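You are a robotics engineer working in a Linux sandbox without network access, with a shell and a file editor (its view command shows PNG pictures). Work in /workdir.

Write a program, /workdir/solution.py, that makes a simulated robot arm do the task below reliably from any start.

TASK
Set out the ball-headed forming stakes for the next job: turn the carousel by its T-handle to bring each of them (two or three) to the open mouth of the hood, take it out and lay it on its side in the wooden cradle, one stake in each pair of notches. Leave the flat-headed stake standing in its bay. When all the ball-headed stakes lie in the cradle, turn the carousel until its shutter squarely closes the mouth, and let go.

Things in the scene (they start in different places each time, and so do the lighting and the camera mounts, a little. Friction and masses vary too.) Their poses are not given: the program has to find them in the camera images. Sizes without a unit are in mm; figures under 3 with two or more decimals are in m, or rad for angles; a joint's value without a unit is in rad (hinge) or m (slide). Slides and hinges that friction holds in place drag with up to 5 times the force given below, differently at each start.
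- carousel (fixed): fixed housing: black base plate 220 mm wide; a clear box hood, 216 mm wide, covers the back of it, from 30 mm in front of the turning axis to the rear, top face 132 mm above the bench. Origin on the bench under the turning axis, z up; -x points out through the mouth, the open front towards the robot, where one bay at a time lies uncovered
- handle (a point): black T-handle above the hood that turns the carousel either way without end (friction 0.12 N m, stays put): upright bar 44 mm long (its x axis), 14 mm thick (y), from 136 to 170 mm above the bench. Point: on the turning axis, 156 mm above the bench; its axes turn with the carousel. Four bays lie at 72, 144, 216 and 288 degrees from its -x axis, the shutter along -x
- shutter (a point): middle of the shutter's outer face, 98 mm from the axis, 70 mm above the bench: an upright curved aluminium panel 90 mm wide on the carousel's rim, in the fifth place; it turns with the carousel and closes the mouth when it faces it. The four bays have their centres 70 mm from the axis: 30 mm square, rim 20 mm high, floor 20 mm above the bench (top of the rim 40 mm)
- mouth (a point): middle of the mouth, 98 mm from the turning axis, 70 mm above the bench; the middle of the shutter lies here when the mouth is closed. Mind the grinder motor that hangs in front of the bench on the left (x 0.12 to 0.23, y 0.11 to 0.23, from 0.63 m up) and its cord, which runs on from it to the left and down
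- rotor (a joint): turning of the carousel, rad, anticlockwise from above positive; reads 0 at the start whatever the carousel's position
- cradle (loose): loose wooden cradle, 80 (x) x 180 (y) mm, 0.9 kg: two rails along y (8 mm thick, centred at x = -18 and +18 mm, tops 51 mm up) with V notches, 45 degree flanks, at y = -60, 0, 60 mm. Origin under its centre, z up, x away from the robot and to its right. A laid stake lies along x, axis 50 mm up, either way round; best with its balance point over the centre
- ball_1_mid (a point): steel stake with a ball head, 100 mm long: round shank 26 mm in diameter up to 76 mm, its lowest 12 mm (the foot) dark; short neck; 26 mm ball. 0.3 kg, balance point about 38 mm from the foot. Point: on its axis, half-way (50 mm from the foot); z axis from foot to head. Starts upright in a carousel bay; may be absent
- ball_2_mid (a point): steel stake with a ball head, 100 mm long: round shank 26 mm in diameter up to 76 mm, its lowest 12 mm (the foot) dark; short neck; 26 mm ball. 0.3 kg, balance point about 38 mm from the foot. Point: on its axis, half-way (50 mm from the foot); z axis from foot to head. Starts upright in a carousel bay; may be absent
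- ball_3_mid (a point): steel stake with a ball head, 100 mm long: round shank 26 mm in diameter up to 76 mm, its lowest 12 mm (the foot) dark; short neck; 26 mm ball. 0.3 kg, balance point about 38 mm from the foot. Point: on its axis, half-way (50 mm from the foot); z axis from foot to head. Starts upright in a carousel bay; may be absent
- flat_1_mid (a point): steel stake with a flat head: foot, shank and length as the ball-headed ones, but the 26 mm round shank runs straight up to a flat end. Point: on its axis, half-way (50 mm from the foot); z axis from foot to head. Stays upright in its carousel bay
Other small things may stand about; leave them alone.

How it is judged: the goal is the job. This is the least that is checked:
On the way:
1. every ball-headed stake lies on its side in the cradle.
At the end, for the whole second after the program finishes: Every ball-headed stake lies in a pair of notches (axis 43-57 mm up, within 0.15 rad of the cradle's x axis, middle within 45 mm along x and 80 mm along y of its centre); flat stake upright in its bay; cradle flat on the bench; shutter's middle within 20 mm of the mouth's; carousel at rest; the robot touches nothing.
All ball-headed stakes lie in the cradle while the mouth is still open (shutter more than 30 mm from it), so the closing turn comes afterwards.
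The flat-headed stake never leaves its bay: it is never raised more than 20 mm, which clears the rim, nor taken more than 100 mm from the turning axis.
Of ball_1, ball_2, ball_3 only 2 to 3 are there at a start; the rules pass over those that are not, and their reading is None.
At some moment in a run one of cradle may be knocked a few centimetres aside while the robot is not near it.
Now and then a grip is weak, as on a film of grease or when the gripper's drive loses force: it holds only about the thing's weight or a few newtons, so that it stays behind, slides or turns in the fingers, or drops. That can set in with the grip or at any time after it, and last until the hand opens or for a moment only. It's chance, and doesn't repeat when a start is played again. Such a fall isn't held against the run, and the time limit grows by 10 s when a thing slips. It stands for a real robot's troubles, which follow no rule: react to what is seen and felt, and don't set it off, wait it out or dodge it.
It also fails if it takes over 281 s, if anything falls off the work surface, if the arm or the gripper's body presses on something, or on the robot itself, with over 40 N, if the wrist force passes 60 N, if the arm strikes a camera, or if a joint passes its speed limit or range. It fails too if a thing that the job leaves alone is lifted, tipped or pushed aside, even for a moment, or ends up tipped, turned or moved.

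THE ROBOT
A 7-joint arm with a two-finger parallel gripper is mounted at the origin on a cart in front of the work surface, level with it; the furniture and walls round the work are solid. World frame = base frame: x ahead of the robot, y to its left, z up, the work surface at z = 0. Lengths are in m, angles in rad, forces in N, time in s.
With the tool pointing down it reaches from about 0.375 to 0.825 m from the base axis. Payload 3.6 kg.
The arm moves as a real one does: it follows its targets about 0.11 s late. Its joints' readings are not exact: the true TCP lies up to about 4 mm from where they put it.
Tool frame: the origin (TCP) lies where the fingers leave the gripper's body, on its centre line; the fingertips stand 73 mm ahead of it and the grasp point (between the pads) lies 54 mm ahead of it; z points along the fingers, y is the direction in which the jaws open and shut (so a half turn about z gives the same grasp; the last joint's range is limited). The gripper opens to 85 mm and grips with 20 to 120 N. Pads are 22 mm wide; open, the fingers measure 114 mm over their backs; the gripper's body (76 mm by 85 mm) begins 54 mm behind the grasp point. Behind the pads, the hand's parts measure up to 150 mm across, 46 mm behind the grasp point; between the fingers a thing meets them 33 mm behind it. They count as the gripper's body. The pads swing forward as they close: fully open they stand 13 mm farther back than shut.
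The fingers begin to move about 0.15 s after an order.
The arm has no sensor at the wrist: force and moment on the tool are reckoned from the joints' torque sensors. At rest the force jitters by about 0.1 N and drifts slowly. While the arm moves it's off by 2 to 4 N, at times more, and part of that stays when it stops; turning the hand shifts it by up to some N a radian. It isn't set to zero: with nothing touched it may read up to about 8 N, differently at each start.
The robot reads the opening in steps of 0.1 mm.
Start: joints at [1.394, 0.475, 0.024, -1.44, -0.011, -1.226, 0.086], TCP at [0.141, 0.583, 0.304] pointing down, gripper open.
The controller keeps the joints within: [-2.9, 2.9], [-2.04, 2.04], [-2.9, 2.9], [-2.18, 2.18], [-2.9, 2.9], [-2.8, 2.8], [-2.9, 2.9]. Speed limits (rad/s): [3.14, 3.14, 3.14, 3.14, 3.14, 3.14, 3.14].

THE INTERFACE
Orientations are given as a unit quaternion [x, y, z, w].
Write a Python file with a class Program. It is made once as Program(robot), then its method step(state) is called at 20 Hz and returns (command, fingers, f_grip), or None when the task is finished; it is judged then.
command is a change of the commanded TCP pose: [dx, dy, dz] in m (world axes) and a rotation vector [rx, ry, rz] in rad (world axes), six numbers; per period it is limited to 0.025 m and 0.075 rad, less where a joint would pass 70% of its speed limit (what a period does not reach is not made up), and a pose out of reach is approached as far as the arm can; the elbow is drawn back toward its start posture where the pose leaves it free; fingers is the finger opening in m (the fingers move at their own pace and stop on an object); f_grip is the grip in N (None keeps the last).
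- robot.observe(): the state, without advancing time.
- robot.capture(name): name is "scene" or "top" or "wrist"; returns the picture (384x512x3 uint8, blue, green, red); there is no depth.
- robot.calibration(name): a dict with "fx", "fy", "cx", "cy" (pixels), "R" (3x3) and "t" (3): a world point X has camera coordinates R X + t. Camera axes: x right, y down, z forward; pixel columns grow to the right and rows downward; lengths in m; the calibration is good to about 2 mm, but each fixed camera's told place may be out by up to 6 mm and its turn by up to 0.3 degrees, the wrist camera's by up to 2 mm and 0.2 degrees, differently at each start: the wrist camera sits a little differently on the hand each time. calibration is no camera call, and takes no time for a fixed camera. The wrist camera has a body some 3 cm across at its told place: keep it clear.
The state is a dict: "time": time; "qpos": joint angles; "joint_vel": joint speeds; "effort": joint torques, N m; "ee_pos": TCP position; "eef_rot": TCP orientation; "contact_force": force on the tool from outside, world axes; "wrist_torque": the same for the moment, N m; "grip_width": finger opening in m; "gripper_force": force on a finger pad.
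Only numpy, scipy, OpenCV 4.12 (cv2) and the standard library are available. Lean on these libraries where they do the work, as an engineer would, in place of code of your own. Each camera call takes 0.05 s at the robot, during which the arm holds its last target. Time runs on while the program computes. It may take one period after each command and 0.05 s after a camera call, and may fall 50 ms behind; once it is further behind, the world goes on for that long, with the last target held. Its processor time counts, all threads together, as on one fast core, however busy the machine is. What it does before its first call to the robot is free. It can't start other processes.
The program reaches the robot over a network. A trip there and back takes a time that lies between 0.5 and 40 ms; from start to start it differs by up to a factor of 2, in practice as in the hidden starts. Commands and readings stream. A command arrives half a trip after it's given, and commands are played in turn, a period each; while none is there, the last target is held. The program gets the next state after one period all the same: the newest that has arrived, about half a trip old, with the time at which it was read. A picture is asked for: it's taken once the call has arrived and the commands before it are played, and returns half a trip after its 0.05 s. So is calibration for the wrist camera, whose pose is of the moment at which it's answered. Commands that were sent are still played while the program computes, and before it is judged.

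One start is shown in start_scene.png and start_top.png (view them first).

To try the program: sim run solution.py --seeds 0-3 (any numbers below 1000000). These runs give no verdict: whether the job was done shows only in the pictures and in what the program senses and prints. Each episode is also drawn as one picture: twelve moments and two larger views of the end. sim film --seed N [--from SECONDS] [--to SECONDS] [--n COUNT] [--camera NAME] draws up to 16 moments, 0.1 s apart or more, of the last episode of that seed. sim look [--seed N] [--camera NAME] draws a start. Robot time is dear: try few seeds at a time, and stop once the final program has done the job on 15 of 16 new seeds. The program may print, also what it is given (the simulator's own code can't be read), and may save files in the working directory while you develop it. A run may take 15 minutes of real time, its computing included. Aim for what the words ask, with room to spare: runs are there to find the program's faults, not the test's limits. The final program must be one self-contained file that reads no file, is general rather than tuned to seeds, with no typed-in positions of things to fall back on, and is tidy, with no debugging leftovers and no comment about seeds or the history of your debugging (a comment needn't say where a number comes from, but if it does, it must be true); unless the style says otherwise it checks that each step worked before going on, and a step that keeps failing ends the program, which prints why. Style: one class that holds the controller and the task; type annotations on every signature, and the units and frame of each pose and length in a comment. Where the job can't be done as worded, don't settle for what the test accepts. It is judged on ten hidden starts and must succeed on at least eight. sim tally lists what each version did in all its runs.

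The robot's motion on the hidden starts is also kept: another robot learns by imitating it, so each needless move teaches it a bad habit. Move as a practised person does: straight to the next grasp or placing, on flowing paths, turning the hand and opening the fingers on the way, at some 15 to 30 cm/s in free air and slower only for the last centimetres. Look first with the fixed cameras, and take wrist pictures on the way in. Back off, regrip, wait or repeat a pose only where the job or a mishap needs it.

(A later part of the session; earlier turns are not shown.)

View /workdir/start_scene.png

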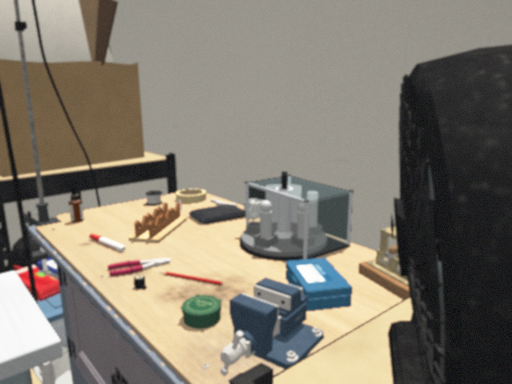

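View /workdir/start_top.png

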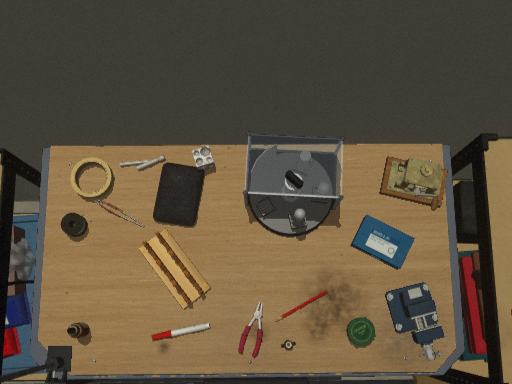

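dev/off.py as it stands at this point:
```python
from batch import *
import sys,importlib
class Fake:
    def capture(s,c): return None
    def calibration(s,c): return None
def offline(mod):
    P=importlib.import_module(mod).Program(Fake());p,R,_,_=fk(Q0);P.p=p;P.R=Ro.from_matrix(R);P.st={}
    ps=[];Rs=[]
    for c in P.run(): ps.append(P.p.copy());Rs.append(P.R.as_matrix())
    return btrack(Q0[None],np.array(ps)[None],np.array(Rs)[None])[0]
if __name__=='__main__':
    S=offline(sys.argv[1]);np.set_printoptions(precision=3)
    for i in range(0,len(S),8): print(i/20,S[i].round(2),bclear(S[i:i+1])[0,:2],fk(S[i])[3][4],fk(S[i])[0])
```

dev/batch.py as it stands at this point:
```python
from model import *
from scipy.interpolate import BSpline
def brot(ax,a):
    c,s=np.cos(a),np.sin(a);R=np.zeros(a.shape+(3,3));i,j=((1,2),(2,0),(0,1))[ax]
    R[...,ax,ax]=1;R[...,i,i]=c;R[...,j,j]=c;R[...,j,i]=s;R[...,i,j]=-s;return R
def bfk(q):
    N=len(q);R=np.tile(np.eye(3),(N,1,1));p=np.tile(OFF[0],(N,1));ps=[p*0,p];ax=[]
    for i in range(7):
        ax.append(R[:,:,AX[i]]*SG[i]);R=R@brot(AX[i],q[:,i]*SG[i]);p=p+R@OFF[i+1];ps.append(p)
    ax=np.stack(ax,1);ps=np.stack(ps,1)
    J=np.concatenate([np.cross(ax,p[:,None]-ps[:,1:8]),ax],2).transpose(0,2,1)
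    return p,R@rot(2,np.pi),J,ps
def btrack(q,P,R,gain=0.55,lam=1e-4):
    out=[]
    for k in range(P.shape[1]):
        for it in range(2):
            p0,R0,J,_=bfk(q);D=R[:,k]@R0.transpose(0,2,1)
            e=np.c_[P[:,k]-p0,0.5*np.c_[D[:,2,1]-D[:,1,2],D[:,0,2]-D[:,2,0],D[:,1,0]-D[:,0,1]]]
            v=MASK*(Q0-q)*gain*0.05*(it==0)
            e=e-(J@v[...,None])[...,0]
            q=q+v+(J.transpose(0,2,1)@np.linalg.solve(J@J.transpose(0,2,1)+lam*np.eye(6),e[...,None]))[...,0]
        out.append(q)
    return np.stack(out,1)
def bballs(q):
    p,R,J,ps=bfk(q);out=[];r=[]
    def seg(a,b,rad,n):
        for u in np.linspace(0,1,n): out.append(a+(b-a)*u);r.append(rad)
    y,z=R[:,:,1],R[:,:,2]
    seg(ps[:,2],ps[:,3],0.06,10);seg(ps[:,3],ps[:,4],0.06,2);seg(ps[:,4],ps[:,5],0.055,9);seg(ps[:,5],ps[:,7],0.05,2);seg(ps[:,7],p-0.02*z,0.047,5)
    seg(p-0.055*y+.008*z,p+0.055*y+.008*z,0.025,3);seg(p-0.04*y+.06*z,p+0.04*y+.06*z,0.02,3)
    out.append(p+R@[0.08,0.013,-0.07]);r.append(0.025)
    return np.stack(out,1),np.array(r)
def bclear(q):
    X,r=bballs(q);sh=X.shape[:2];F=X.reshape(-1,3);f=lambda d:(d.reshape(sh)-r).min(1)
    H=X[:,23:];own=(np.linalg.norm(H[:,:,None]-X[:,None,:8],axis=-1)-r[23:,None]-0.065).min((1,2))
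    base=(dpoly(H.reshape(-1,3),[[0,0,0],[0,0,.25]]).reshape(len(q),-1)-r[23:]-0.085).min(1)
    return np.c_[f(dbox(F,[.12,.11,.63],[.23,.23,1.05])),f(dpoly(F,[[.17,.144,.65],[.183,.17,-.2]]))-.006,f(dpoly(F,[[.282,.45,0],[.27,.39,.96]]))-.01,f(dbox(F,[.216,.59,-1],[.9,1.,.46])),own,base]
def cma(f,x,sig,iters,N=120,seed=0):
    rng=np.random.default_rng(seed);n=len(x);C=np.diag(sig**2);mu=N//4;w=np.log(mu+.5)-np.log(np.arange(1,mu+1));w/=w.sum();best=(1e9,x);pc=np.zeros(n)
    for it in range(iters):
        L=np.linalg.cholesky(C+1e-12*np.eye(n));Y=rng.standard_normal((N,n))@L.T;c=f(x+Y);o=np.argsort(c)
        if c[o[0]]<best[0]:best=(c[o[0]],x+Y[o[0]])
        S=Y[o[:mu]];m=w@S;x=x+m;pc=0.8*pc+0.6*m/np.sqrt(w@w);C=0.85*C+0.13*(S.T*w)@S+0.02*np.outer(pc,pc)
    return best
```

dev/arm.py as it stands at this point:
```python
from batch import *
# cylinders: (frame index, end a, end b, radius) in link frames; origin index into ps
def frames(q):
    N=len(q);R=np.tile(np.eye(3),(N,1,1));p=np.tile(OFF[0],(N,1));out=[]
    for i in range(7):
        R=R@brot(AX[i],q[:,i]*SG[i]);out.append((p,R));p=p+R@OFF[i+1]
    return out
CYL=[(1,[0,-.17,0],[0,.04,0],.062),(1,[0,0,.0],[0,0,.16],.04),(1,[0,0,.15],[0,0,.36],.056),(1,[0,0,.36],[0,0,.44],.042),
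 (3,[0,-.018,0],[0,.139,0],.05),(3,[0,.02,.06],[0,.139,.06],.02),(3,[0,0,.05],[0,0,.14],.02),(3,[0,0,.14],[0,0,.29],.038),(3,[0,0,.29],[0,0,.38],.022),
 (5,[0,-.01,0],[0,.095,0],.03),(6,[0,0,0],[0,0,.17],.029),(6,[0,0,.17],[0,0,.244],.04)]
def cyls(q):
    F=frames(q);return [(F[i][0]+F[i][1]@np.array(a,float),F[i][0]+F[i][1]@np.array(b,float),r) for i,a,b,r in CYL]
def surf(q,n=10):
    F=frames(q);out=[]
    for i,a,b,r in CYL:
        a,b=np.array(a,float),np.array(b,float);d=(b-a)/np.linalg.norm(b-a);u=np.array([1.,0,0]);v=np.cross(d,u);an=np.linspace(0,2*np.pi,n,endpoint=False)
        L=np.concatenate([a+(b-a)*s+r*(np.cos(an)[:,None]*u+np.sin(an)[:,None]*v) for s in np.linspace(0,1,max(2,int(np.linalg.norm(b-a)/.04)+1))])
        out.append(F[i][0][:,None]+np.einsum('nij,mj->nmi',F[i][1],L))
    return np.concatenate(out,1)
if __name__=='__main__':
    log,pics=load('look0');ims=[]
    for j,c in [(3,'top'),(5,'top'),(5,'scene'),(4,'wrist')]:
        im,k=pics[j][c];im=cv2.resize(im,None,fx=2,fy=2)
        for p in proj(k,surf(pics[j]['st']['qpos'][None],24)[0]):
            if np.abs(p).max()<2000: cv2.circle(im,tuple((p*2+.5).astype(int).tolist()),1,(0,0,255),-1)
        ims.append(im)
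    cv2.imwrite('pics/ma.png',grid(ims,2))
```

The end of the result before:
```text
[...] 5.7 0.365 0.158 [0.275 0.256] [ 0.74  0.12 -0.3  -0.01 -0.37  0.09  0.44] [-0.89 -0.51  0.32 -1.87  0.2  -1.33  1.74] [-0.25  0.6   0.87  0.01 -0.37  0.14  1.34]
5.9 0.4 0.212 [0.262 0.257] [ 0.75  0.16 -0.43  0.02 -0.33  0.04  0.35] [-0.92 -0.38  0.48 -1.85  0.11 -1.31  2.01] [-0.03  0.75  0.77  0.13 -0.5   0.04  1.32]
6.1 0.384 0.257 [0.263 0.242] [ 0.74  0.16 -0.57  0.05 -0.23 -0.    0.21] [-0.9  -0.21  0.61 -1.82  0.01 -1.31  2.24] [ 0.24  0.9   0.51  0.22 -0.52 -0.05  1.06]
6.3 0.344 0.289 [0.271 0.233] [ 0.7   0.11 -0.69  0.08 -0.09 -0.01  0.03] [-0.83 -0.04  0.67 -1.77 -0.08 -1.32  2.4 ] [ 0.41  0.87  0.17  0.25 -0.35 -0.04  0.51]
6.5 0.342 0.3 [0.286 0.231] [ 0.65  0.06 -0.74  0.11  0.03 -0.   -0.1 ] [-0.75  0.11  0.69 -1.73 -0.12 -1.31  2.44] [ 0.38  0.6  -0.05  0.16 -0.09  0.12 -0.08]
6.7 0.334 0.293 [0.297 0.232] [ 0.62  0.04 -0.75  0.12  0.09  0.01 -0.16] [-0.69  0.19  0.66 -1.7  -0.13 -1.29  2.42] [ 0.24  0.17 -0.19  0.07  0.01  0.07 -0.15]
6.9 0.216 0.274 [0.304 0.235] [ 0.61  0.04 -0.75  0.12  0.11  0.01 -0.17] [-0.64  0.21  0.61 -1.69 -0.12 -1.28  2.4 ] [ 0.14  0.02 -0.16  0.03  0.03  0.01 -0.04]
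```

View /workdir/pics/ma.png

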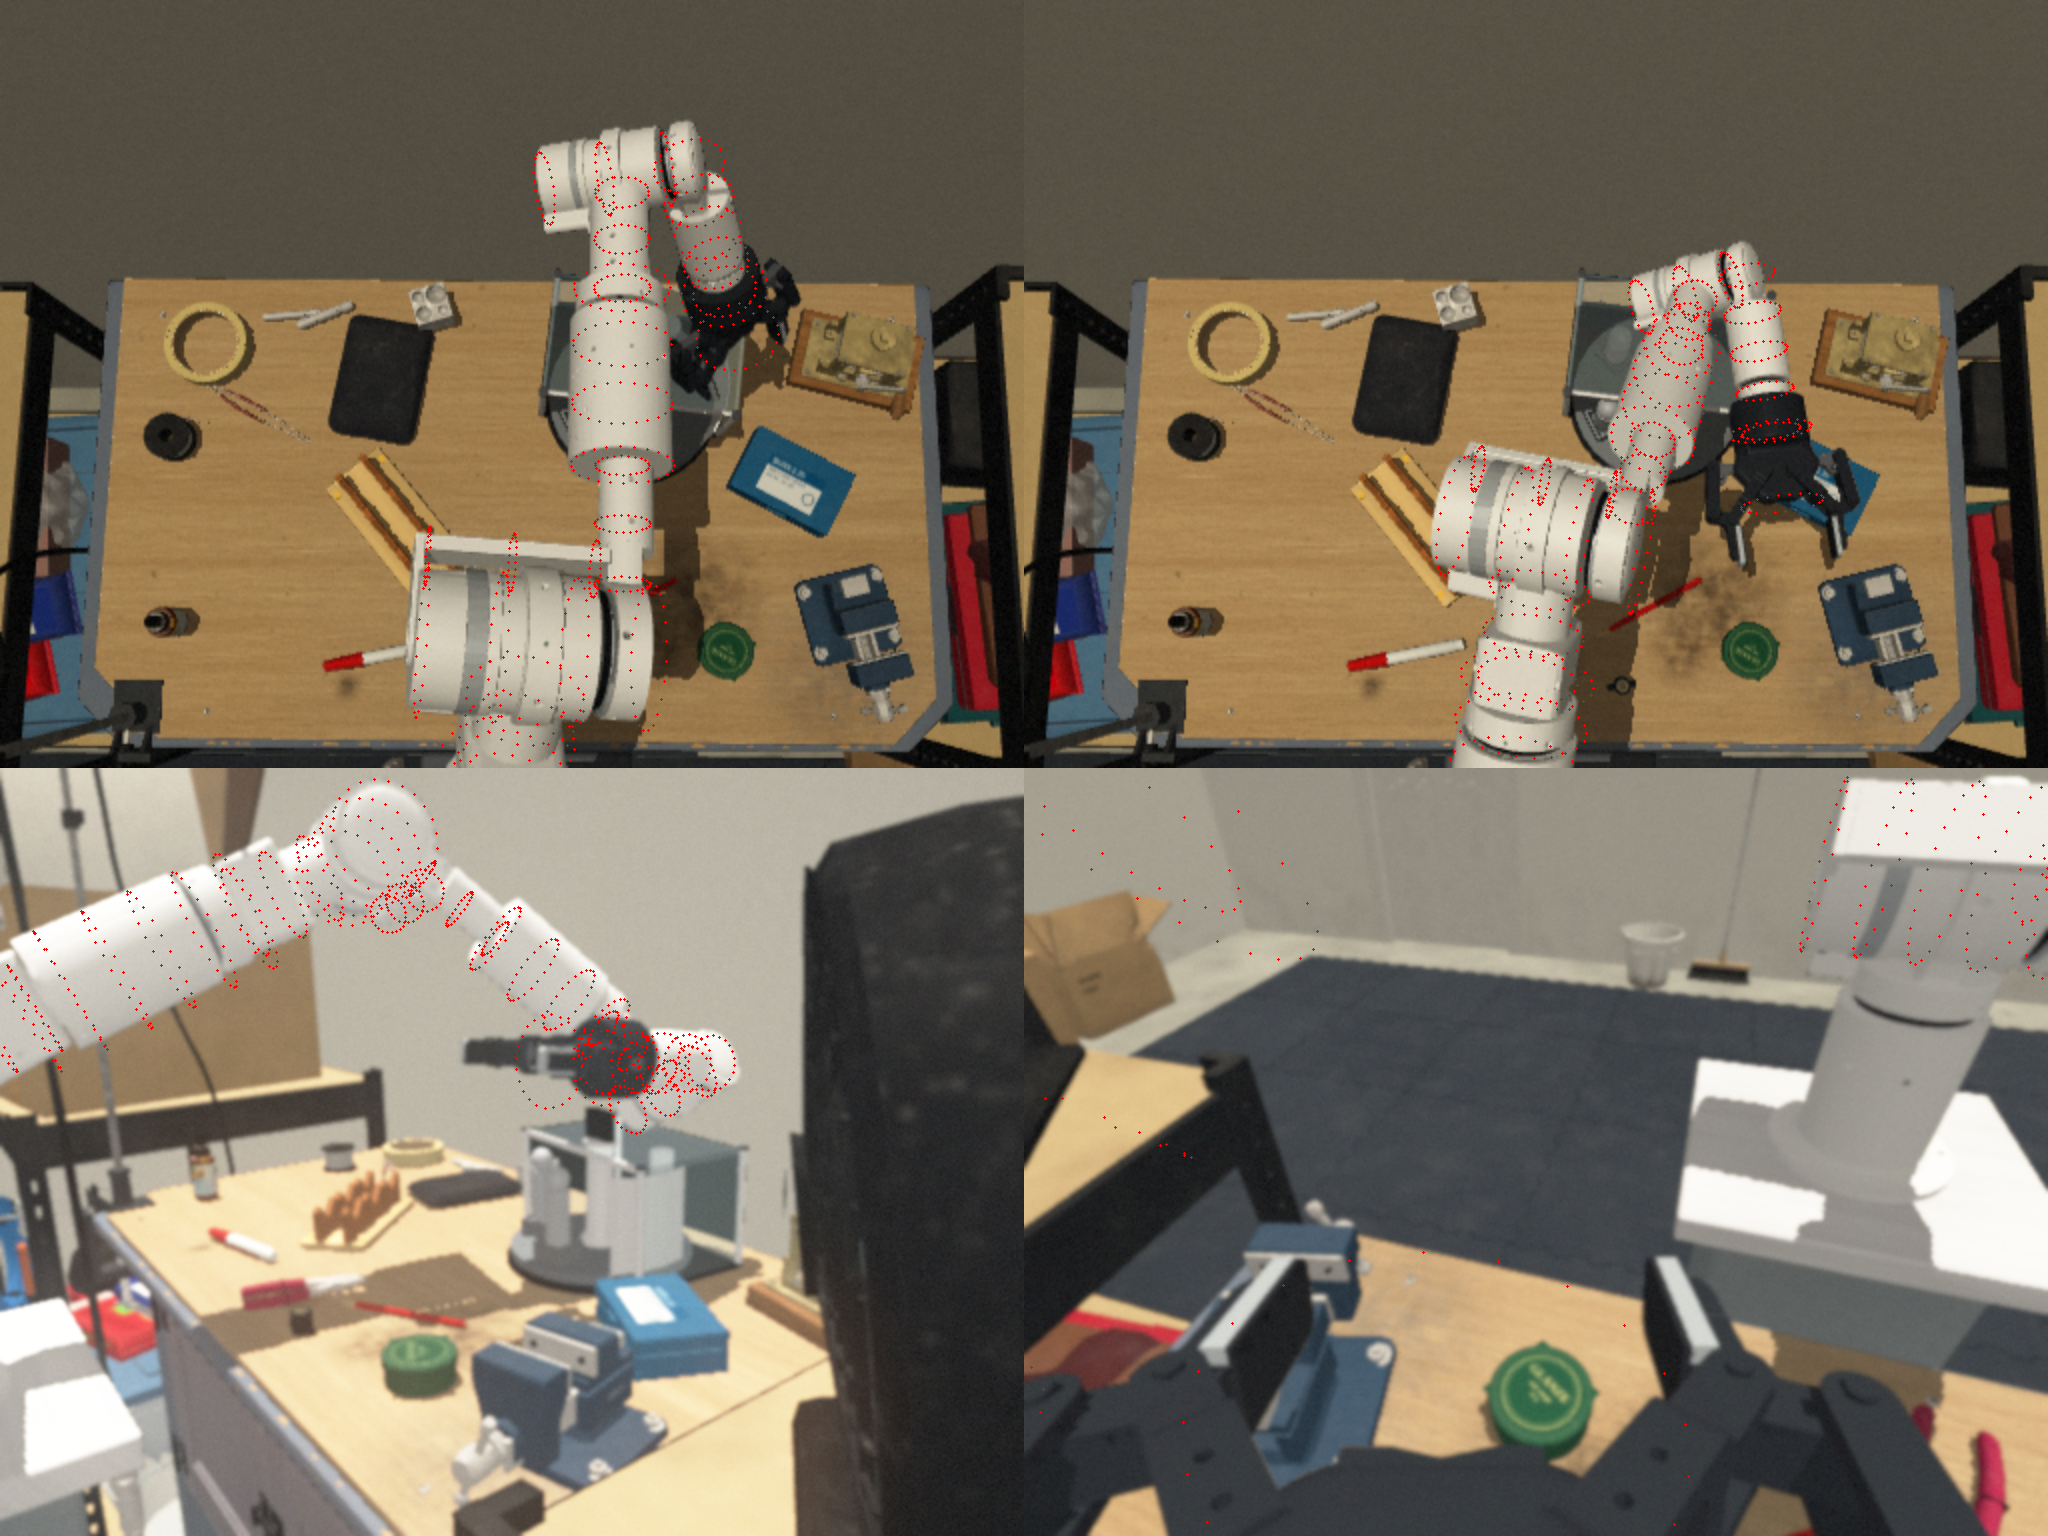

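```bash
cd /workdir; python3 - <<'E'
s=open('dev/batch.py').read()
s=s.replace("def btrack(q,P,R,gain=0.55,lam=1e-4):","def btrack(q,P,R,gain=0.43,eps=0.1,lam=1e-4):")
s=s.replace("            v=MASK*(Q0-q)*gain*0.05*(it==0)\n","""            v=0*q
            if it==0:
                n=np.linalg.svd(J)[2][:,-1];v=n*((n*MASK*(Q0-q)).sum(1)/((n*n*MASK).sum(1)+eps)*gain*0.05)[:,None]
""")
open('dev/batch.py','w').write(s)
E
cat > dev/v14.py <<'E'
from batch import *
D=[]
for nm,N in(('look0',400),('kin0',300),('kinb0',160)):
    log,pics=load(nm);log=log[:N]
    Q=np.array([l[0]['qpos'] for l in log]);t=np.array([l[0]['time'] for l in log]);P=np.array([l[1] for l in log]);R=Ro.from_quat([l[2] for l in log]).as_matrix();D.append((Q,P,R))
g,e=[a.ravel() for a in np.meshgrid(np.arange(.34,.6,.02),[0,.02,.05,.1,.15,.2,.3])]
err=0
for Q,P,R in D:
    S=btrack(np.tile(Q[0],(len(g),1)),np.tile(P,(len(g),1,1)),np.tile(R,(len(g),1,1,1)),g,e)
    er=np.abs(S[:,:-3]-Q[3:]).max(2);err=err+er.mean(1)
for i in np.argsort(err)[:5]: print(g[i],e[i],err[i])
E
python3 dev/v14.py
```

```text
0.4000000000000001 0.05 0.019684244896396245
0.4400000000000001 0.1 0.02139678653198726
0.4200000000000001 0.05 0.021901656070311033
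0.46000000000000013 0.1 0.023211344803316873
0.4200000000000001 0.1 0.023930579162777285
```

```bash
cd /workdir; sed -i 's/gain=0.43,eps=0.1/gain=0.41,eps=0.06/' dev/batch.py; cat > dev/cyc.py <<'E'
from arm import *
DOWN=Ro.from_euler('x',np.pi)
def rotof(W):
    W=np.atleast_2d(W);return Ro.from_rotvec(np.c_[W[:,4:],np.zeros(len(W))])*Ro.from_euler('z',W[:,3])*DOWN
def pose(pt,yaw,lean=0,reach=0.054):
    # lean>0: fingers point away from the camera side
    W=np.r_[0,0,0,yaw,-lean*np.sin(yaw),lean*np.cos(yaw)];W[:3]=pt-reach*rotof(W).as_matrix()[0][:,2];return W
def back(W,d,up=0): return W+np.r_[-d*rotof(W).as_matrix()[0][:,2]+[0,0,up],0,0,0]
def timed(C,v0=0,v1=0,V=0.28,Wm=1.35):
    C=np.array(C);k=min(3,len(C)-1);u=np.linspace(0,1,240)
    W=BSpline(np.r_[[0]*k,np.linspace(0,1,len(C)-k+1),[1]*k],C,k)(u);R=rotof(W)
    ds=np.maximum(np.linalg.norm(np.diff(W[:,:3],axis=0),axis=1),(R[1:]*R[:-1].inv()).magnitude()*V/Wm)+1e-9
    s=np.r_[0,np.cumsum(ds)];v=np.minimum(V,np.sqrt(np.minimum(v0**2+2*.5*s,v1**2+2*.4*(s[-1]-s))))
    t=np.r_[0,np.cumsum(2*ds/(v[1:]+v[:-1]))];n=int(np.ceil(t[-1]*20))
    return np.stack([np.interp(np.arange(1,n+1)/n*t[-1],t,w) for w in W.T],1)
def hand_pts(w):
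    a=np.arccos((w/2-.0057)/.0575)-.872;c,s=np.cos(a),np.sin(a)
    piv=np.array([.0306,.0549]);r=lambda y,z:piv+[c*y-s*z,s*y+c*z];el=r(.0315,-.0038);en=r(.037,.044);tip=en[1]+.0505
    P=[]
    for A,B,hx in[(el+[.0065,0],en+[.0065,0],.0135),(en+[.0065,0],[w/2+.0145,tip-.03],.0135),([w/2+.0145,tip-.03],[w/2+.008,tip],.011),([w/2,tip-.037],[w/2,tip],.011)]:
        for u in np.linspace(0,1,5):
            y,z=np.array(A)*(1-u)+np.array(B)*u;P+=[[sx*hx,sy*y,z-.09] for sx in(1,-1) for sy in(1,-1)]
    for z in(-.085,-.06,-.04,-.02):P+=[[.038*np.cos(t),.043*np.sin(t),z] for t in np.linspace(0,6.28,12)]
    P+=[[.08+.02*x,.013+.02*y,-.07+.02*z] for x,y,z in[(1,0,0),(0,1,0),(0,-1,0),(0,0,1),(0,0,-1),(.7,0,.7),(.7,0,-.7)]]
    return np.array(P)
def car_clear(X,car,rotor,skip=None):
    # X (n,3) -> distance to hood roof/posts, shutter, stakes; rotor: direction of shutter from the mouth, ccw
    L=(X-[car[0],car[1],0])@rot(2,car[2])
    d=[dbox(L,[-.034,-.112,.126],[.112,.112,.135]),np.minimum(dbox(L,[-.034,.104,0],[.112,.112,.135]),dbox(L,[-.034,-.112,0],[.112,-.104,.135]))]
    M=L@rot(2,rotor);a=np.linspace(-.48,.48,7);dz=np.maximum(0,M[:,2]-.122);F=M*[1,1,0]
    d.append(np.hypot(np.maximum(0,dpoly(F,np.c_[-.097*np.cos(a),.097*np.sin(a),0*a])-.002),dz))
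    d.append(np.min([np.hypot(np.maximum(0,np.linalg.norm(F-[-.07*np.cos(b*1.2566),-.07*np.sin(b*1.2566),0],axis=1)-.013),dz) for b in range(1,5) if b!=skip],0))
    return np.array(d).min(1), dbox(M,[-.022,-.007,.13],[.022,.007,.17]).min()
def grinder(Q):
    X=surf(Q);F=X.reshape(-1,3);f=lambda d:d.reshape(X.shape[:2]).min(1)
    return np.c_[f(dbox(F,[.12,.11,.63],[.23,.23,1.05])),f(dpoly(F,[[.17,.144,.65],[.183,.17,-.2]]))-.006]
TH=np.radians(55);AL=np.radians(24);PHI=np.radians(44)
def cycle(car,cr,turn,bay,notch,q,W,lean=0):
    """from pose W (after a lay): handle, turn, pick, lay"""
    segs=[];H=np.array([car[0],car[1],.163]);r1=AL-bay*1.2566;r0=r1-turn
    heading=np.arctan2(car[1],car[0])+PHI;ypick=heading-np.pi
    ys=[y for y in car[2]+r0+np.pi*np.arange(-4,5) if max(abs(y+.15),abs(y+turn+.15))<2.6]
    y0=min(ys,key=lambda y:abs(y-W[3])+abs(y+turn-ypick)+.3*abs(y-W[3]))
    sg=1 if np.cos(y0+turn/2+.5)>0 else -1
    G=pose(H,y0,sg*lean);G1=pose(H,y0+turn,sg*lean)
    A=back(G,0,.05)
    segs.append(('tohandle',timed([W,back(W,.06,.02),np.r_[(W[:3]+A[:3])/2+[0,0,.1],(W[3:]+A[3:])/2],back(A,0,.03),A,G]),.04,r0,None))
    segs.append(('turn',np.array([G]*12+[pose(H,y,sg*lean) for y in timed([np.r_[H,y0,0,0],np.r_[H,y0+turn,0,0]],Wm=1.1)[:,3]]+[G1]*8),.014,None,None))
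    S=np.r_[car[:2]-.07*np.array([np.cos(car[2]+AL),np.sin(car[2]+AL)]),.09];K=pose(S,ypick,TH,.059)
    B=back(K,.07,.01);M=np.r_[B[:3]+[.02,-.03,.1],(G1[3:]+3*B[3:])/4]
    segs.append(('topick',np.vstack([timed([G1,back(G1,0,.04),back(G1,0,.05)+np.r_[-.03,-.04,0,(B[3:]-G1[3:])*.2],M,back(B,.03),B,K]),[K]*10]),.044,r1,bay))
    C=np.r_[cr[:2]+rot(2,cr[2])[:2,:2]@[.04,notch],.05];Lp=pose(C,cr[2]+np.pi,TH-np.pi/2,.059)
    U=back(K,0,.03);O=back(U,.05,.03);A=back(Lp,0,.05);M=np.r_[.52,-.06,.27,(O[3:]+A[3:])/2];M[3:]=M[3:]
    segs.append(('carry',np.vstack([timed([K,U,O,M,back(A,.03,.02),A,Lp]),[Lp]*12]),.026,r1,bay))
    out=[]
    for nm,Ws,w,ro,skip in segs:
        R=rotof(Ws).as_matrix();Q=btrack(q[None],Ws[None,:,:3],R[None])[0];q=Q[-1];g=grinder(Q[::2]).min(0)
        cc=np.full(4,np.nan);hh=np.nan
        if ro is not None:
            X=(Ws[::2,None,:3]+np.einsum('nij,mj->nmi',R[::2],hand_pts(w))).reshape(-1,3);X=np.vstack([X,surf(Q[::3]).reshape(-1,3)]);X=X[X[:,2]<.25]
            cc,hh=car_clear(X,car,ro,skip)
        out.append((nm,len(Ws)/20,g,cc,hh,(LIM-np.abs(Q)).min(0),np.abs(np.diff(Q,axis=0)).max()*20,q))
    return out,q,Lp
if __name__=='__main__':
  import sys
  np.set_printoptions(precision=3,linewidth=220);lean=float(sys.argv[1])
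  for car,cr in [([.64,-.087,0],[.48,.2,-.75]),([.64,-.135,-.25],[.5,.15,-.95]),([.68,-.087,-.25],[.48,.15,-.85])]:
    car=np.array(car);cr=np.array(cr);print(car,cr)
    q=np.array([-0.28,0.66,0.48,-1.56,0.17,-1.28,-2.21]);W=pose(np.r_[cr[:2],.06],cr[2]+np.pi,TH-np.pi/2);q=settle(q,W[:3],rotof(W).as_matrix()[0],20,0)[-1]
    for turn,bay,notch in[(-1.2566,2,-.06),(-2.51,4,0),(1.2566,1,.06),(2.51,2,0)]:
        out,q,W=cycle(car,cr,turn,bay,notch,q,W,lean);print(' turn',turn)
        for o in out: print('  %-9s%.1f'%o[:2],o[2],o[3],round(o[4],3),'lim',o[5].min().round(2),o[5].argmin()+1,'sp',o[6].round(1),o[7].round(2))
E
python3 dev/cyc.py 0
```

```text
[ 0.64  -0.087  0.   ] [ 0.48  0.2  -0.75]
 turn -1.2566
  tohandle 2.2 [0.    0.033] [0.012 0.071 0.079 0.037] 0.013 lim 0.53 4 sp 0.6 [-0.14  0.62  0.12 -1.43 -0.08 -1.1  -2.31]
  turn     2.8 [0.014 0.017] [nan nan nan nan] nan lim 0.58 7 sp 1.0 [ 0.    0.66 -0.11 -1.38  0.08 -1.11 -1.17]
  topick   4.2 [0.   0.02] [0.013 0.025 0.079 0.036] 0.014 lim 0.23 4 sp 0.9 [-0.64  0.66  0.03 -1.94  1.46 -0.88  0.68]
  carry    5.1 [0.035 0.054] [0.01  0.031 0.101 0.043] 0.035 lim 0.24 4 sp 1.1 [-0.21  0.72  0.45 -1.71  0.21 -1.15 -2.33]
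 turn -2.51
  tohandle 2.2 [0.    0.024] [0.012 0.054 0.079 0.037] 0.013 lim 0.47 4 sp 1.1 [-0.04  0.65 -0.04 -1.39  0.03 -1.1  -1.13]
  turn     4.0 [ 0.022 -0.   ] [nan nan nan nan] nan lim 0.78 4 sp 1.0 [ 0.09  0.7  -0.27 -1.34  0.19 -1.13  1.26]
  topick   2.6 [0.    0.005] [0.013 0.025 0.015 0.036] 0.013 lim 0.22 4 sp 1.3 [-0.69  0.66  0.09 -1.95  1.45 -0.85  0.68]
  carry    5.1 [0.038 0.048] [0.01  0.031 0.022 0.043] 0.041 lim 0.23 4 sp 1.0 [-0.16  0.78  0.49 -1.59  0.18 -1.19 -2.23]
 turn 1.2566
  tohandle 2.2 [0.    0.025] [0.012 0.051 0.079 0.037] 0.013 lim 0.6 4 sp 1.0 [-0.05  0.64 -0.03 -1.39  0.02 -1.1  -1.13]
  turn     2.8 [0.014 0.028] [nan nan nan nan] nan lim 0.63 7 sp 1.0 [-0.19  0.61  0.19 -1.45 -0.12 -1.1  -2.27]
  topick   5.1 [0.    0.043] [0.013 0.025 0.033 0.036] 0.01 lim 0.23 4 sp 0.9 [-0.65  0.66  0.04 -1.94  1.46 -0.87  0.68]
  carry    5.1 [0.033 0.039] [0.01  0.031 0.04  0.044] 0.049 lim 0.24 4 sp 1.0 [-0.1   0.85  0.52 -1.44  0.15 -1.24 -2.14]
 turn 2.51
  tohandle 3.8 [ 0.005 -0.005] [0.012 0.051 0.079 0.037] 0.013 lim 0.75 4 sp 1.2 [ 0.11  0.71 -0.3  -1.33  0.22 -1.13  1.24]
  turn     4.0 [0.014 0.003] [nan nan nan nan] nan lim 0.7 4 sp 1.0 [-0.23  0.6   0.26 -1.46 -0.16 -1.1  -0.99]
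  topick   4.2 [0.009 0.05 ] [0.013 0.025 0.079 0.036] 0.014 lim 0.22 4 sp 0.8 [-0.69  0.66  0.09 -1.95  1.45 -0.85  0.68]
  carry    5.1 [0.038 0.048] [0.01  0.031 0.1   0.043] 0.035 lim 0.23 4 sp 1.0 [-0.16  0.78  0.49 -1.59  0.18 -1.19 -2.23]
[ 0.64  -0.135 -0.25 ] [ 0.5   0.15 -0.95]
 turn -1.2566
  tohandle 2.1 [0.008 0.049] [0.011 0.072 0.079 0.036] 0.013 lim 0.5 4 sp 0.5 [-0.2   0.64  0.1  -1.4  -0.07 -1.11 -2.14]
  turn     2.8 [0.032 0.028] [nan nan nan nan] nan lim 0.75 7 sp 1.0 [-0.07  0.68 -0.11 -1.35  0.08 -1.12 -0.99]
  topick   4.1 [0.    0.032] [0.008 0.016 0.079 0.036] 0.014 lim 0.22 4 sp 0.9 [-0.7   0.66  0.04 -1.95  1.49 -0.87  0.67]
  carry    5.0 [0.038 0.07 ] [0.009 0.02  0.12  0.042] 0.031 lim 0.23 4 sp 1.1 [-0.33  0.7   0.43 -1.76  0.26 -1.09 -2.29]
 turn -2.51
  tohandle 2.2 [0.    0.036] [0.012 0.071 0.079 0.037] 0.013 lim 0.43 4 sp 1.2 [-0.11  0.66 -0.05 -1.36  0.03 -1.12 -0.96]
  turn     4.0 [0.038 0.012] [nan nan nan nan] nan lim 0.81 4 sp 1.0 [ 0.01  0.72 -0.27 -1.31  0.19 -1.14  1.44]
  topick   2.6 [0.002 0.019] [0.008 0.016 0.008 0.036] 0.014 lim 0.2 4 sp 1.5 [-0.75  0.65  0.11 -1.96  1.47 -0.83  0.68]
  carry    5.0 [0.042 0.065] [0.009 0.02  0.015 0.044] 0.039 lim 0.22 4 sp 1.1 [-0.28  0.76  0.48 -1.62  0.22 -1.13 -2.19]
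 turn 1.2566
  tohandle 2.2 [0.    0.037] [0.012 0.055 0.079 0.037] 0.013 lim 0.56 4 sp 1.1 [-0.12  0.66 -0.04 -1.37  0.03 -1.12 -0.95]
  turn     2.8 [0.032 0.038] [nan nan nan nan] nan lim 0.75 4 sp 1.0 [-0.26  0.62  0.2  -1.42 -0.13 -1.11 -2.1 ]
  topick   5.0 [0.012 0.056] [0.008 0.016 0.032 0.036] 0.011 lim 0.22 4 sp 0.9 [-0.7   0.66  0.04 -1.95  1.48 -0.86  0.67]
  carry    5.0 [0.039 0.058] [0.009 0.02  0.041 0.042] 0.047 lim 0.23 4 sp 1.0 [-0.23  0.83  0.51 -1.47  0.19 -1.19 -2.11]
 turn 2.51
  tohandle 3.8 [0.017 0.01 ] [0.012 0.048 0.079 0.037] 0.013 lim 0.71 4 sp 1.2 [ 0.03  0.73 -0.3  -1.3   0.22 -1.14  1.42]
  turn     4.0 [0.032 0.016] [nan nan nan nan] nan lim 0.73 4 sp 1.0 [-0.3   0.62  0.26 -1.44 -0.17 -1.11 -0.81]
  topick   4.1 [0.027 0.063] [0.008 0.016 0.079 0.036] 0.014 lim 0.21 4 sp 0.8 [-0.74  0.65  0.1  -1.96  1.47 -0.83  0.68]
  carry    5.0 [0.042 0.065] [0.009 0.02  0.103 0.042] 0.031 lim 0.22 4 sp 1.1 [-0.28  0.76  0.48 -1.62  0.23 -1.13 -2.19]
[ 0.68  -0.087 -0.25 ] [ 0.48  0.15 -0.85]
 turn -1.2566
  tohandle 2.1 [0.    0.041] [0.011 0.078 0.079 0.036] 0.013 lim 0.48 4 sp 0.5 [-0.13  0.69  0.12 -1.29 -0.08 -1.16 -2.06]
  turn     2.8 [0.042 0.019] [nan nan nan nan] nan lim 0.84 7 sp 1.0 [-0.01  0.73 -0.09 -1.24  0.06 -1.17 -0.9 ]
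  topick   4.0 [0.    0.022] [0.004 0.011 0.079 0.033] 0.014 lim 0.28 4 sp 0.9 [-0.6   0.68  0.07 -1.89  1.47 -0.83  0.73]
  carry    5.0 [0.041 0.068] [0.008 0.016 0.121 0.038] 0.03 lim 0.29 4 sp 1.1 [-0.31  0.7   0.43 -1.76  0.23 -1.12 -2.35]
 turn -2.51
  tohandle 2.2 [0.    0.025] [0.011 0.081 0.079 0.036] 0.013 lim 0.42 4 sp 1.3 [-0.04  0.72 -0.04 -1.25  0.03 -1.17 -0.87]
  turn     4.0 [0.051 0.003] [nan nan nan nan] nan lim 0.92 4 sp 1.0 [ 0.06  0.77 -0.23 -1.21  0.17 -1.19  1.54]
  topick   2.5 [0.   0.01] [0.004 0.011 0.007 0.036] 0.014 lim 0.26 4 sp 1.6 [-0.66  0.67  0.15 -1.9   1.44 -0.78  0.74]
  carry    5.0 [0.046 0.062] [0.008 0.016 0.012 0.045] 0.038 lim 0.28 4 sp 1.1 [-0.26  0.76  0.48 -1.64  0.2  -1.16 -2.25]
 turn 1.2566
  tohandle 2.2 [0.004 0.026] [0.011 0.073 0.079 0.036] 0.013 lim 0.54 4 sp 1.2 [-0.05  0.72 -0.03 -1.26  0.02 -1.17 -0.87]
  turn     2.8 [0.041 0.028] [nan nan nan nan] nan lim 0.86 4 sp 1.0 [-0.18  0.68  0.21 -1.31 -0.14 -1.16 -2.01]
  topick   4.9 [0.001 0.046] [0.004 0.011 0.032 0.033] 0.011 lim 0.27 4 sp 0.9 [-0.61  0.68  0.08 -1.89  1.47 -0.83  0.73]
  carry    5.0 [0.041 0.055] [0.008 0.016 0.04  0.038] 0.046 lim 0.29 4 sp 1.0 [-0.2   0.82  0.5  -1.49  0.18 -1.21 -2.16]
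 turn 2.51
  tohandle 3.9 [0.027 0.004] [0.012 0.053 0.079 0.037] 0.013 lim 0.69 4 sp 1.2 [ 0.08  0.78 -0.28 -1.2   0.21 -1.19  1.52]
  turn     4.0 [0.041 0.006] [nan nan nan nan] nan lim 0.84 4 sp 1.0 [-0.22  0.68  0.28 -1.33 -0.19 -1.16 -0.72]
  topick   4.0 [0.017 0.053] [0.004 0.011 0.079 0.033] 0.014 lim 0.26 4 sp 0.8 [-0.65  0.67  0.14 -1.9   1.45 -0.79  0.74]
  carry    5.0 [0.045 0.062] [0.008 0.016 0.121 0.038] 0.03 lim 0.28 4 sp 1.1 [-0.26  0.76  0.48 -1.64  0.2  -1.16 -2.25]
```

```bash
cd /workdir; cat > dev/v15.py <<'E'
from cyc import *
import off
S=off.offline('p4');g=grinder(S)
print('transit',g[:135].min(0),g[:135].argmin(0)); print(g[0:135:5,0]);print(g[0:135:5,1])
for i in range(300,320,2): print(i/20,g[i])
E
python3 dev/v15.py
cat > dev/cyc2.py <<'E'
from cyc import *
def P6(pt,yaw,lean=(0,0)):
    # lean: world xy direction*angle towards which the wrist leans
    return np.r_[pt,yaw,-lean[1],lean[0]]
def axis(W): return rotof(W).as_matrix()[0][:,2]
def tcp(Ws): R=rotof(Ws).as_matrix();return Ws[:,:3]-.054*R[:,:,2],R
def u2(a): return np.array([np.cos(a),np.sin(a)])
def off(W,d=0,v=(0,0,0)): return W+np.r_[-d*axis(W)+v,0,0,0]
TH=np.radians(55)
def cycle(car,cr,y0,turn,bay,notch,q,W,p):
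    segs=[];H=np.array([car[0],car[1],.162]);AL=np.radians(22 if bay==4 else 6);r1=AL-bay*1.2566 if bay else 0;r0=r1-turn
    heading=car[2]*.5+.5*np.arctan2(car[1],car[0])+p['phi'];yp=heading-np.pi;y0=y0+car[2];y1=y0+turn
    G=P6(H,y0);G1=P6(H,y1);mix=lambda a,b,f:a+(b-a)*f
    segs.append(('tohandle',timed([W,off(W,.05,(0,0,.015)),P6(np.r_[mix(W[:2],H[:2],.35),.23],mix(W[3],y0,.4),p['l1']),P6(H+[0,0,.075],y0,p['l2']),P6(H+[0,0,.035],y0,np.array(p['l2'])*.6),G],Wm=1.45),.04,r0,None))
    segs.append(('turn',np.vstack([[G]*12,timed([G,G1],Wm=1.1),[G1]*8]),.014,None,None))
    if bay:
      S=np.r_[car[:2]-.07*u2(car[2]+AL),.09];K=off(P6(S,yp,-TH*u2(heading)),.005)
      B=off(K,.05,(0,0,.005))
      segs.append(('topick',np.vstack([timed([G1,P6(H+[0,0,.04],y1,p['l3']),P6(H+p['m1'],mix(y1,yp,.25),p['l4']),P6(S+p['m2'],mix(y1,yp,.8),p['l5']),off(B,.04),B,K],Wm=1.45),[K]*10]),.042,r1,bay))
      C=np.r_[cr[:2]+rot(2,cr[2])[:2,:2]@[.04,notch],.05];yl=cr[2]+np.pi;L=off(P6(C,yl,(np.pi/2-TH)*u2(cr[2])),.005)
      U=off(K,0,(0,0,.035));O=off(U,.04,(0,0,.01));A=off(L,0,(0,0,.045))
      segs.append(('carry',np.vstack([timed([K,U,O,P6([.51,-.08,.19],mix(yp,yl,.3),p['l6']),P6(mix(C,np.array([.51,-.08,0]),.4)*[1,1,0]+[0,0,.2],mix(yp,yl,.8),p['l7']),off(A,.04),A,L],Wm=1.45),[L]*12]),.026,r1,bay))
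    else: L=W
    out=[]
    for nm,Ws,w,ro,skip in segs:
        P,R=tcp(Ws);Q=btrack(q[None],P[None],R[None])[0];q=Q[-1];g=grinder(Q[::2])
        cc=np.full(4,np.nan);hh=np.nan
        if ro is not None:
            hp=hand_pts(w)
            X=(P[::2,None]+np.einsum('nij,mj->nmi',R[::2],hp)).reshape(-1,3);X=np.vstack([X,surf(Q[::3]).reshape(-1,3)]);X=X[X[:,2]<.25]
            cc,hh=car_clear(X,car,ro,skip)
        out.append((nm,len(Ws)/20,g.min(0),(g.argmin(0)/len(g)).round(1),cc,hh,(LIM-np.abs(Q)).min(0),np.abs(np.diff(Q,axis=0)).max()*20,q))
    return out,q,L
p=dict(phi=.66,l1=(.4,-.45),l2=(.2,-.2),l3=(.1,-.15),m1=[-.02,-.03,.06],l4=(0,-.5),m2=[-.05,-.07,.11],l5=(-.3,-.7),l6=(-.2,-.8),l7=(.25,-.65))
if __name__=='__main__':
  np.set_printoptions(precision=3,linewidth=220)
  for car,cr in [([.64,-.087,0],[.48,.2,-.75]),([.64,-.135,-.25],[.5,.15,-.95]),([.68,-.087,-.25],[.48,.15,-.85])]:
    car=np.array(car);cr=np.array(cr);print(car,cr)
    q0=np.array([-0.21,0.72,0.45,-1.71,0.21,-1.15,-2.33]);W0=P6(np.r_[cr[:2]+rot(2,cr[2])[:2,:2]@[.04,-.06],.055],cr[2]+np.pi,(np.pi/2-TH)*u2(cr[2]));P,R=tcp(W0[None]);q0=settle(q0,P[0],R[0],20,0)[-1]
    for y0,turn,bay,notch in[(114,-72,2,-.06),(42,-128,4,0),(42,72,1,.06),(150,-150,0,0)]:
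        out,q,W=cycle(car,cr,np.radians(y0),np.radians(turn),bay,notch,q0,W0,p);print(' turn',turn)
        for o in out: print('  %-9s%.1f'%o[:2],o[2],o[3],o[4],round(o[5],3),'lim',o[6].min().round(2),o[6].argmin()+1,'sp',o[7].round(1),o[8].round(2))
E
python3 dev/cyc2.py
```

```text
transit [0.     0.0689] [122 124]
[0.0701 0.0743 0.0839 0.0788 0.0892 0.0666 0.0525 0.0441 0.0416 0.058  0.0689 0.0879 0.1078 0.1236 0.1323 0.1397 0.1425 0.1461 0.1477 0.1501 0.104  0.0656
 0.0521 0.0299 0.0185 0.0049 0.034 ]
[0.1257 0.125  0.1239 0.1207 0.1172 0.1162 0.1158 0.087  0.0834 0.0921 0.1109 0.1319 0.151  0.1632 0.1671 0.1542 0.1309 0.1132 0.1039 0.1041 0.1115 0.1161
 0.1135 0.0997 0.0863 0.0694 0.08  ]
15.0 [0.0186 0.0512]
15.1 [0.0142 0.0463]
15.2 [0.0097 0.042 ]
15.3 [0.0054 0.0383]
15.4 [0.0013 0.0351]
15.5 [0.     0.0325]
15.6 [0.     0.0304]
15.7 [0.     0.0284]
15.8 [0.     0.0271]
15.9 [0.    0.026]
[ 0.64  -0.087  0.   ] [ 0.48  0.2  -0.75]
 turn -72
  tohandle 2.1 [0.018 0.037] [1. 1.] [0.011 0.061 0.071 0.036] 0.012 lim 0.48 4 sp 1.1 [-0.1   0.63  0.06 -1.42 -0.04 -1.1  -2.02]
  turn     2.8 [0.018 0.014] [0.  0.8] [nan nan nan nan] nan lim 0.76 4 sp 1.0 [ 0.01  0.67 -0.13 -1.37  0.09 -1.11 -0.86]
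  topick   3.7 [0.025 0.019] [0. 0.] [0.011 0.044 0.079 0.033] 0.011 lim 0.16 4 sp 1.7 [-0.59  0.64  0.   -2.    1.57 -0.86  0.62]
  carry    4.8 [0.062 0.057] [1. 1.] [0.014 0.047 0.121 0.037] 0.029 lim 0.18 4 sp 1.2 [-0.23  0.72  0.47 -1.72  0.2  -1.14 -2.31]
 turn -128
  tohandle 2.2 [0.013 0.019] [0.4 1. ] [0.011 0.061 0.079 0.036] 0.01 lim 0.48 4 sp 1.3 [ 0.01  0.66 -0.12 -1.37  0.08 -1.11 -0.86]
  turn     3.7 [ 0.024 -0.   ] [0.3 0.8] [nan nan nan nan] nan lim 0.8 4 sp 1.0 [ 0.09  0.7  -0.27 -1.34  0.19 -1.12  1.3 ]
  topick   2.5 [0.031 0.006] [0. 0.] [0.011 0.03  0.016 0.036] 0.01 lim 0.19 4 sp 2.2 [-0.68  0.65  0.08 -1.98  1.51 -0.83  0.65]
  carry    4.8 [0.072 0.05 ] [1. 1.] [0.01  0.035 0.022 0.043] 0.041 lim 0.2 4 sp 1.1 [-0.18  0.78  0.52 -1.59  0.17 -1.18 -2.21]
 turn 72
  tohandle 2.2 [0.013 0.019] [0.4 1. ] [0.011 0.061 0.079 0.036] 0.01 lim 0.48 4 sp 1.3 [ 0.01  0.66 -0.12 -1.37  0.08 -1.11 -0.86]
  turn     2.8 [0.014 0.019] [0.6 0. ] [nan nan nan nan] nan lim 0.73 4 sp 1.0 [-0.17  0.61  0.16 -1.44 -0.11 -1.09 -1.97]
  topick   4.5 [0.015 0.046] [0. 0.] [0.011 0.044 0.033 0.033] 0.008 lim 0.16 4 sp 1.4 [-0.6   0.64  0.01 -2.    1.57 -0.86  0.62]
  carry    4.8 [0.071 0.04 ] [0.6 1. ] [0.014 0.047 0.04  0.037] 0.044 lim 0.18 4 sp 1.2 [-0.11  0.85  0.53 -1.44  0.15 -1.24 -2.14]
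 turn -150
  tohandle 2.1 [0.015 0.045] [1. 1.] [0.011 0.061 0.079 0.036] 0.012 lim 0.25 7 sp 1.1 [-0.16  0.61  0.16 -1.44 -0.1  -1.09 -2.61]
  turn     4.0 [0.014 0.003] [0.1 0.8] [nan nan nan nan] nan lim 0.28 7 sp 1.0 [ 0.07  0.69 -0.24 -1.35  0.17 -1.12 -0.19]
[ 0.64  -0.135 -0.25 ] [ 0.5   0.15 -0.95]
 turn -72
  tohandle 2.1 [0.034 0.046] [1. 1.] [0.011 0.076 0.068 0.036] 0.012 lim 0.44 4 sp 1.1 [-0.16  0.65  0.04 -1.39 -0.03 -1.11 -1.86]
  turn     2.8 [0.034 0.026] [0.2 0.8] [nan nan nan nan] nan lim 0.79 4 sp 1.0 [-0.06  0.68 -0.13 -1.34  0.09 -1.12 -0.69]
  topick   3.7 [0.045 0.03 ] [0. 0.] [0.011 0.039 0.079 0.028] 0.012 lim 0.1 4 sp 2.2 [-0.61  0.63 -0.03 -2.05  1.72 -0.82  0.57]
  carry    4.8 [0.07  0.072] [0.2 1. ] [0.014 0.041 0.123 0.033] 0.028 lim 0.13 4 sp 1.5 [-0.35  0.7   0.46 -1.76  0.25 -1.09 -2.28]
 turn -128
  tohandle 2.2 [0.031 0.029] [0.4 1. ] [0.01  0.075 0.078 0.035] 0.01 lim 0.44 4 sp 1.4 [-0.06  0.68 -0.14 -1.34  0.1  -1.12 -0.69]
  turn     3.7 [0.043 0.011] [0.4 0.8] [nan nan nan nan] nan lim 0.83 4 sp 1.0 [ 0.01  0.72 -0.27 -1.31  0.19 -1.14  1.48]
  topick   2.5 [0.045 0.019] [0. 0.] [0.011 0.025 0.012 0.036] 0.01 lim 0.12 4 sp 2.8 [-0.7   0.63  0.05 -2.03  1.66 -0.79  0.59]
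  carry    4.8 [0.084 0.067] [0.2 1. ] [0.01  0.029 0.019 0.043] 0.039 lim 0.15 4 sp 1.4 [-0.3   0.76  0.51 -1.63  0.21 -1.13 -2.17]
 turn 72
  tohandle 2.2 [0.031 0.029] [0.4 1. ] [0.01  0.075 0.078 0.035] 0.01 lim 0.44 4 sp 1.4 [-0.06  0.68 -0.14 -1.34  0.1  -1.12 -0.69]
  turn     2.8 [0.033 0.029] [0.5 0. ] [nan nan nan nan] nan lim 0.76 4 sp 1.0 [-0.24  0.63  0.16 -1.41 -0.11 -1.11 -1.8 ]
  topick   4.5 [0.037 0.057] [0. 0.] [0.011 0.039 0.033 0.028] 0.008 lim 0.1 4 sp 1.8 [-0.61  0.63 -0.02 -2.05  1.72 -0.82  0.57]
  carry    4.8 [0.07  0.059] [0.2 1. ] [0.014 0.041 0.039 0.033] 0.043 lim 0.13 4 sp 1.5 [-0.24  0.84  0.52 -1.47  0.18 -1.19 -2.1 ]
 turn -150
  tohandle 2.1 [0.035 0.055] [1. 1.] [0.011 0.075 0.079 0.036] 0.013 lim 0.42 7 sp 1.1 [-0.22  0.63  0.14 -1.41 -0.09 -1.11 -2.44]
  turn     4.0 [0.033 0.015] [0.2 0.8] [nan nan nan nan] nan lim 0.45 7 sp 1.0 [-0.01  0.71 -0.23 -1.32  0.17 -1.13 -0.01]
[ 0.68  -0.087 -0.25 ] [ 0.48  0.15 -0.85]
 turn -72
  tohandle 2.1 [0.036 0.035] [0.3 1. ] [0.011 0.083 0.077 0.036] 0.012 lim 0.44 4 sp 1.1 [-0.09  0.71  0.05 -1.28 -0.04 -1.16 -1.77]
  turn     2.8 [0.046 0.017] [0.2 0.8] [nan nan nan nan] nan lim 0.9 4 sp 1.0 [-0.    0.74 -0.11 -1.24  0.08 -1.17 -0.6 ]
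  topick   3.6 [0.056 0.021] [0. 0.] [0.011 0.037 0.079 0.026] 0.012 lim 0.14 4 sp 2.4 [-0.49  0.65 -0.01 -2.    1.77 -0.77  0.61]
  carry    4.8 [0.057 0.068] [0.1 1. ] [0.014 0.038 0.124 0.032] 0.028 lim 0.18 4 sp 1.5 [-0.32  0.7   0.44 -1.76  0.22 -1.12 -2.34]
 turn -128
  tohandle 2.3 [0.028 0.019] [0.3 1. ] [0.011 0.077 0.079 0.036] 0.011 lim 0.44 4 sp 1.4 [ 0.    0.74 -0.12 -1.23  0.09 -1.17 -0.6 ]
  turn     3.7 [0.054 0.002] [0.2 0.8] [nan nan nan nan] nan lim 0.94 4 sp 1.0 [ 0.06  0.77 -0.23 -1.21  0.18 -1.19  1.58]
  topick   2.5 [0.06 0.01] [0. 0.] [0.011 0.023 0.01  0.036] 0.01 lim 0.15 4 sp 3.0 [-0.59  0.64  0.07 -1.99  1.71 -0.73  0.62]
  carry    4.8 [0.074 0.063] [0.2 1. ] [0.009 0.027 0.017 0.044] 0.039 lim 0.19 4 sp 1.4 [-0.27  0.76  0.49 -1.64  0.19 -1.16 -2.24]
 turn 72
  tohandle 2.3 [0.028 0.019] [0.3 1. ] [0.011 0.077 0.079 0.036] 0.011 lim 0.44 4 sp 1.4 [ 0.    0.74 -0.12 -1.23  0.09 -1.17 -0.6 ]
  turn     2.8 [0.041 0.019] [0.6 0. ] [nan nan nan nan] nan lim 0.87 4 sp 1.0 [-0.16  0.69  0.18 -1.31 -0.12 -1.16 -1.71]
  topick   4.5 [0.042 0.048] [0. 0.] [0.011 0.037 0.033 0.026] 0.008 lim 0.14 4 sp 2.0 [-0.49  0.65 -0.01 -2.    1.77 -0.77  0.6 ]
  carry    4.8 [0.057 0.054] [0.1 1. ] [0.014 0.038 0.039 0.032] 0.042 lim 0.18 4 sp 1.5 [-0.2   0.82  0.51 -1.49  0.17 -1.21 -2.16]
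 turn -150
  tohandle 2.1 [0.04  0.045] [0.3 1. ] [0.011 0.075 0.079 0.036] 0.013 lim 0.44 4 sp 1.1 [-0.14  0.69  0.15 -1.3  -0.1  -1.16 -2.36]
  turn     4.0 [0.042 0.006] [0.  0.8] [nan nan nan nan] nan lim 0.53 7 sp 1.0 [ 0.05  0.76 -0.2  -1.21  0.15 -1.18  0.09]
```

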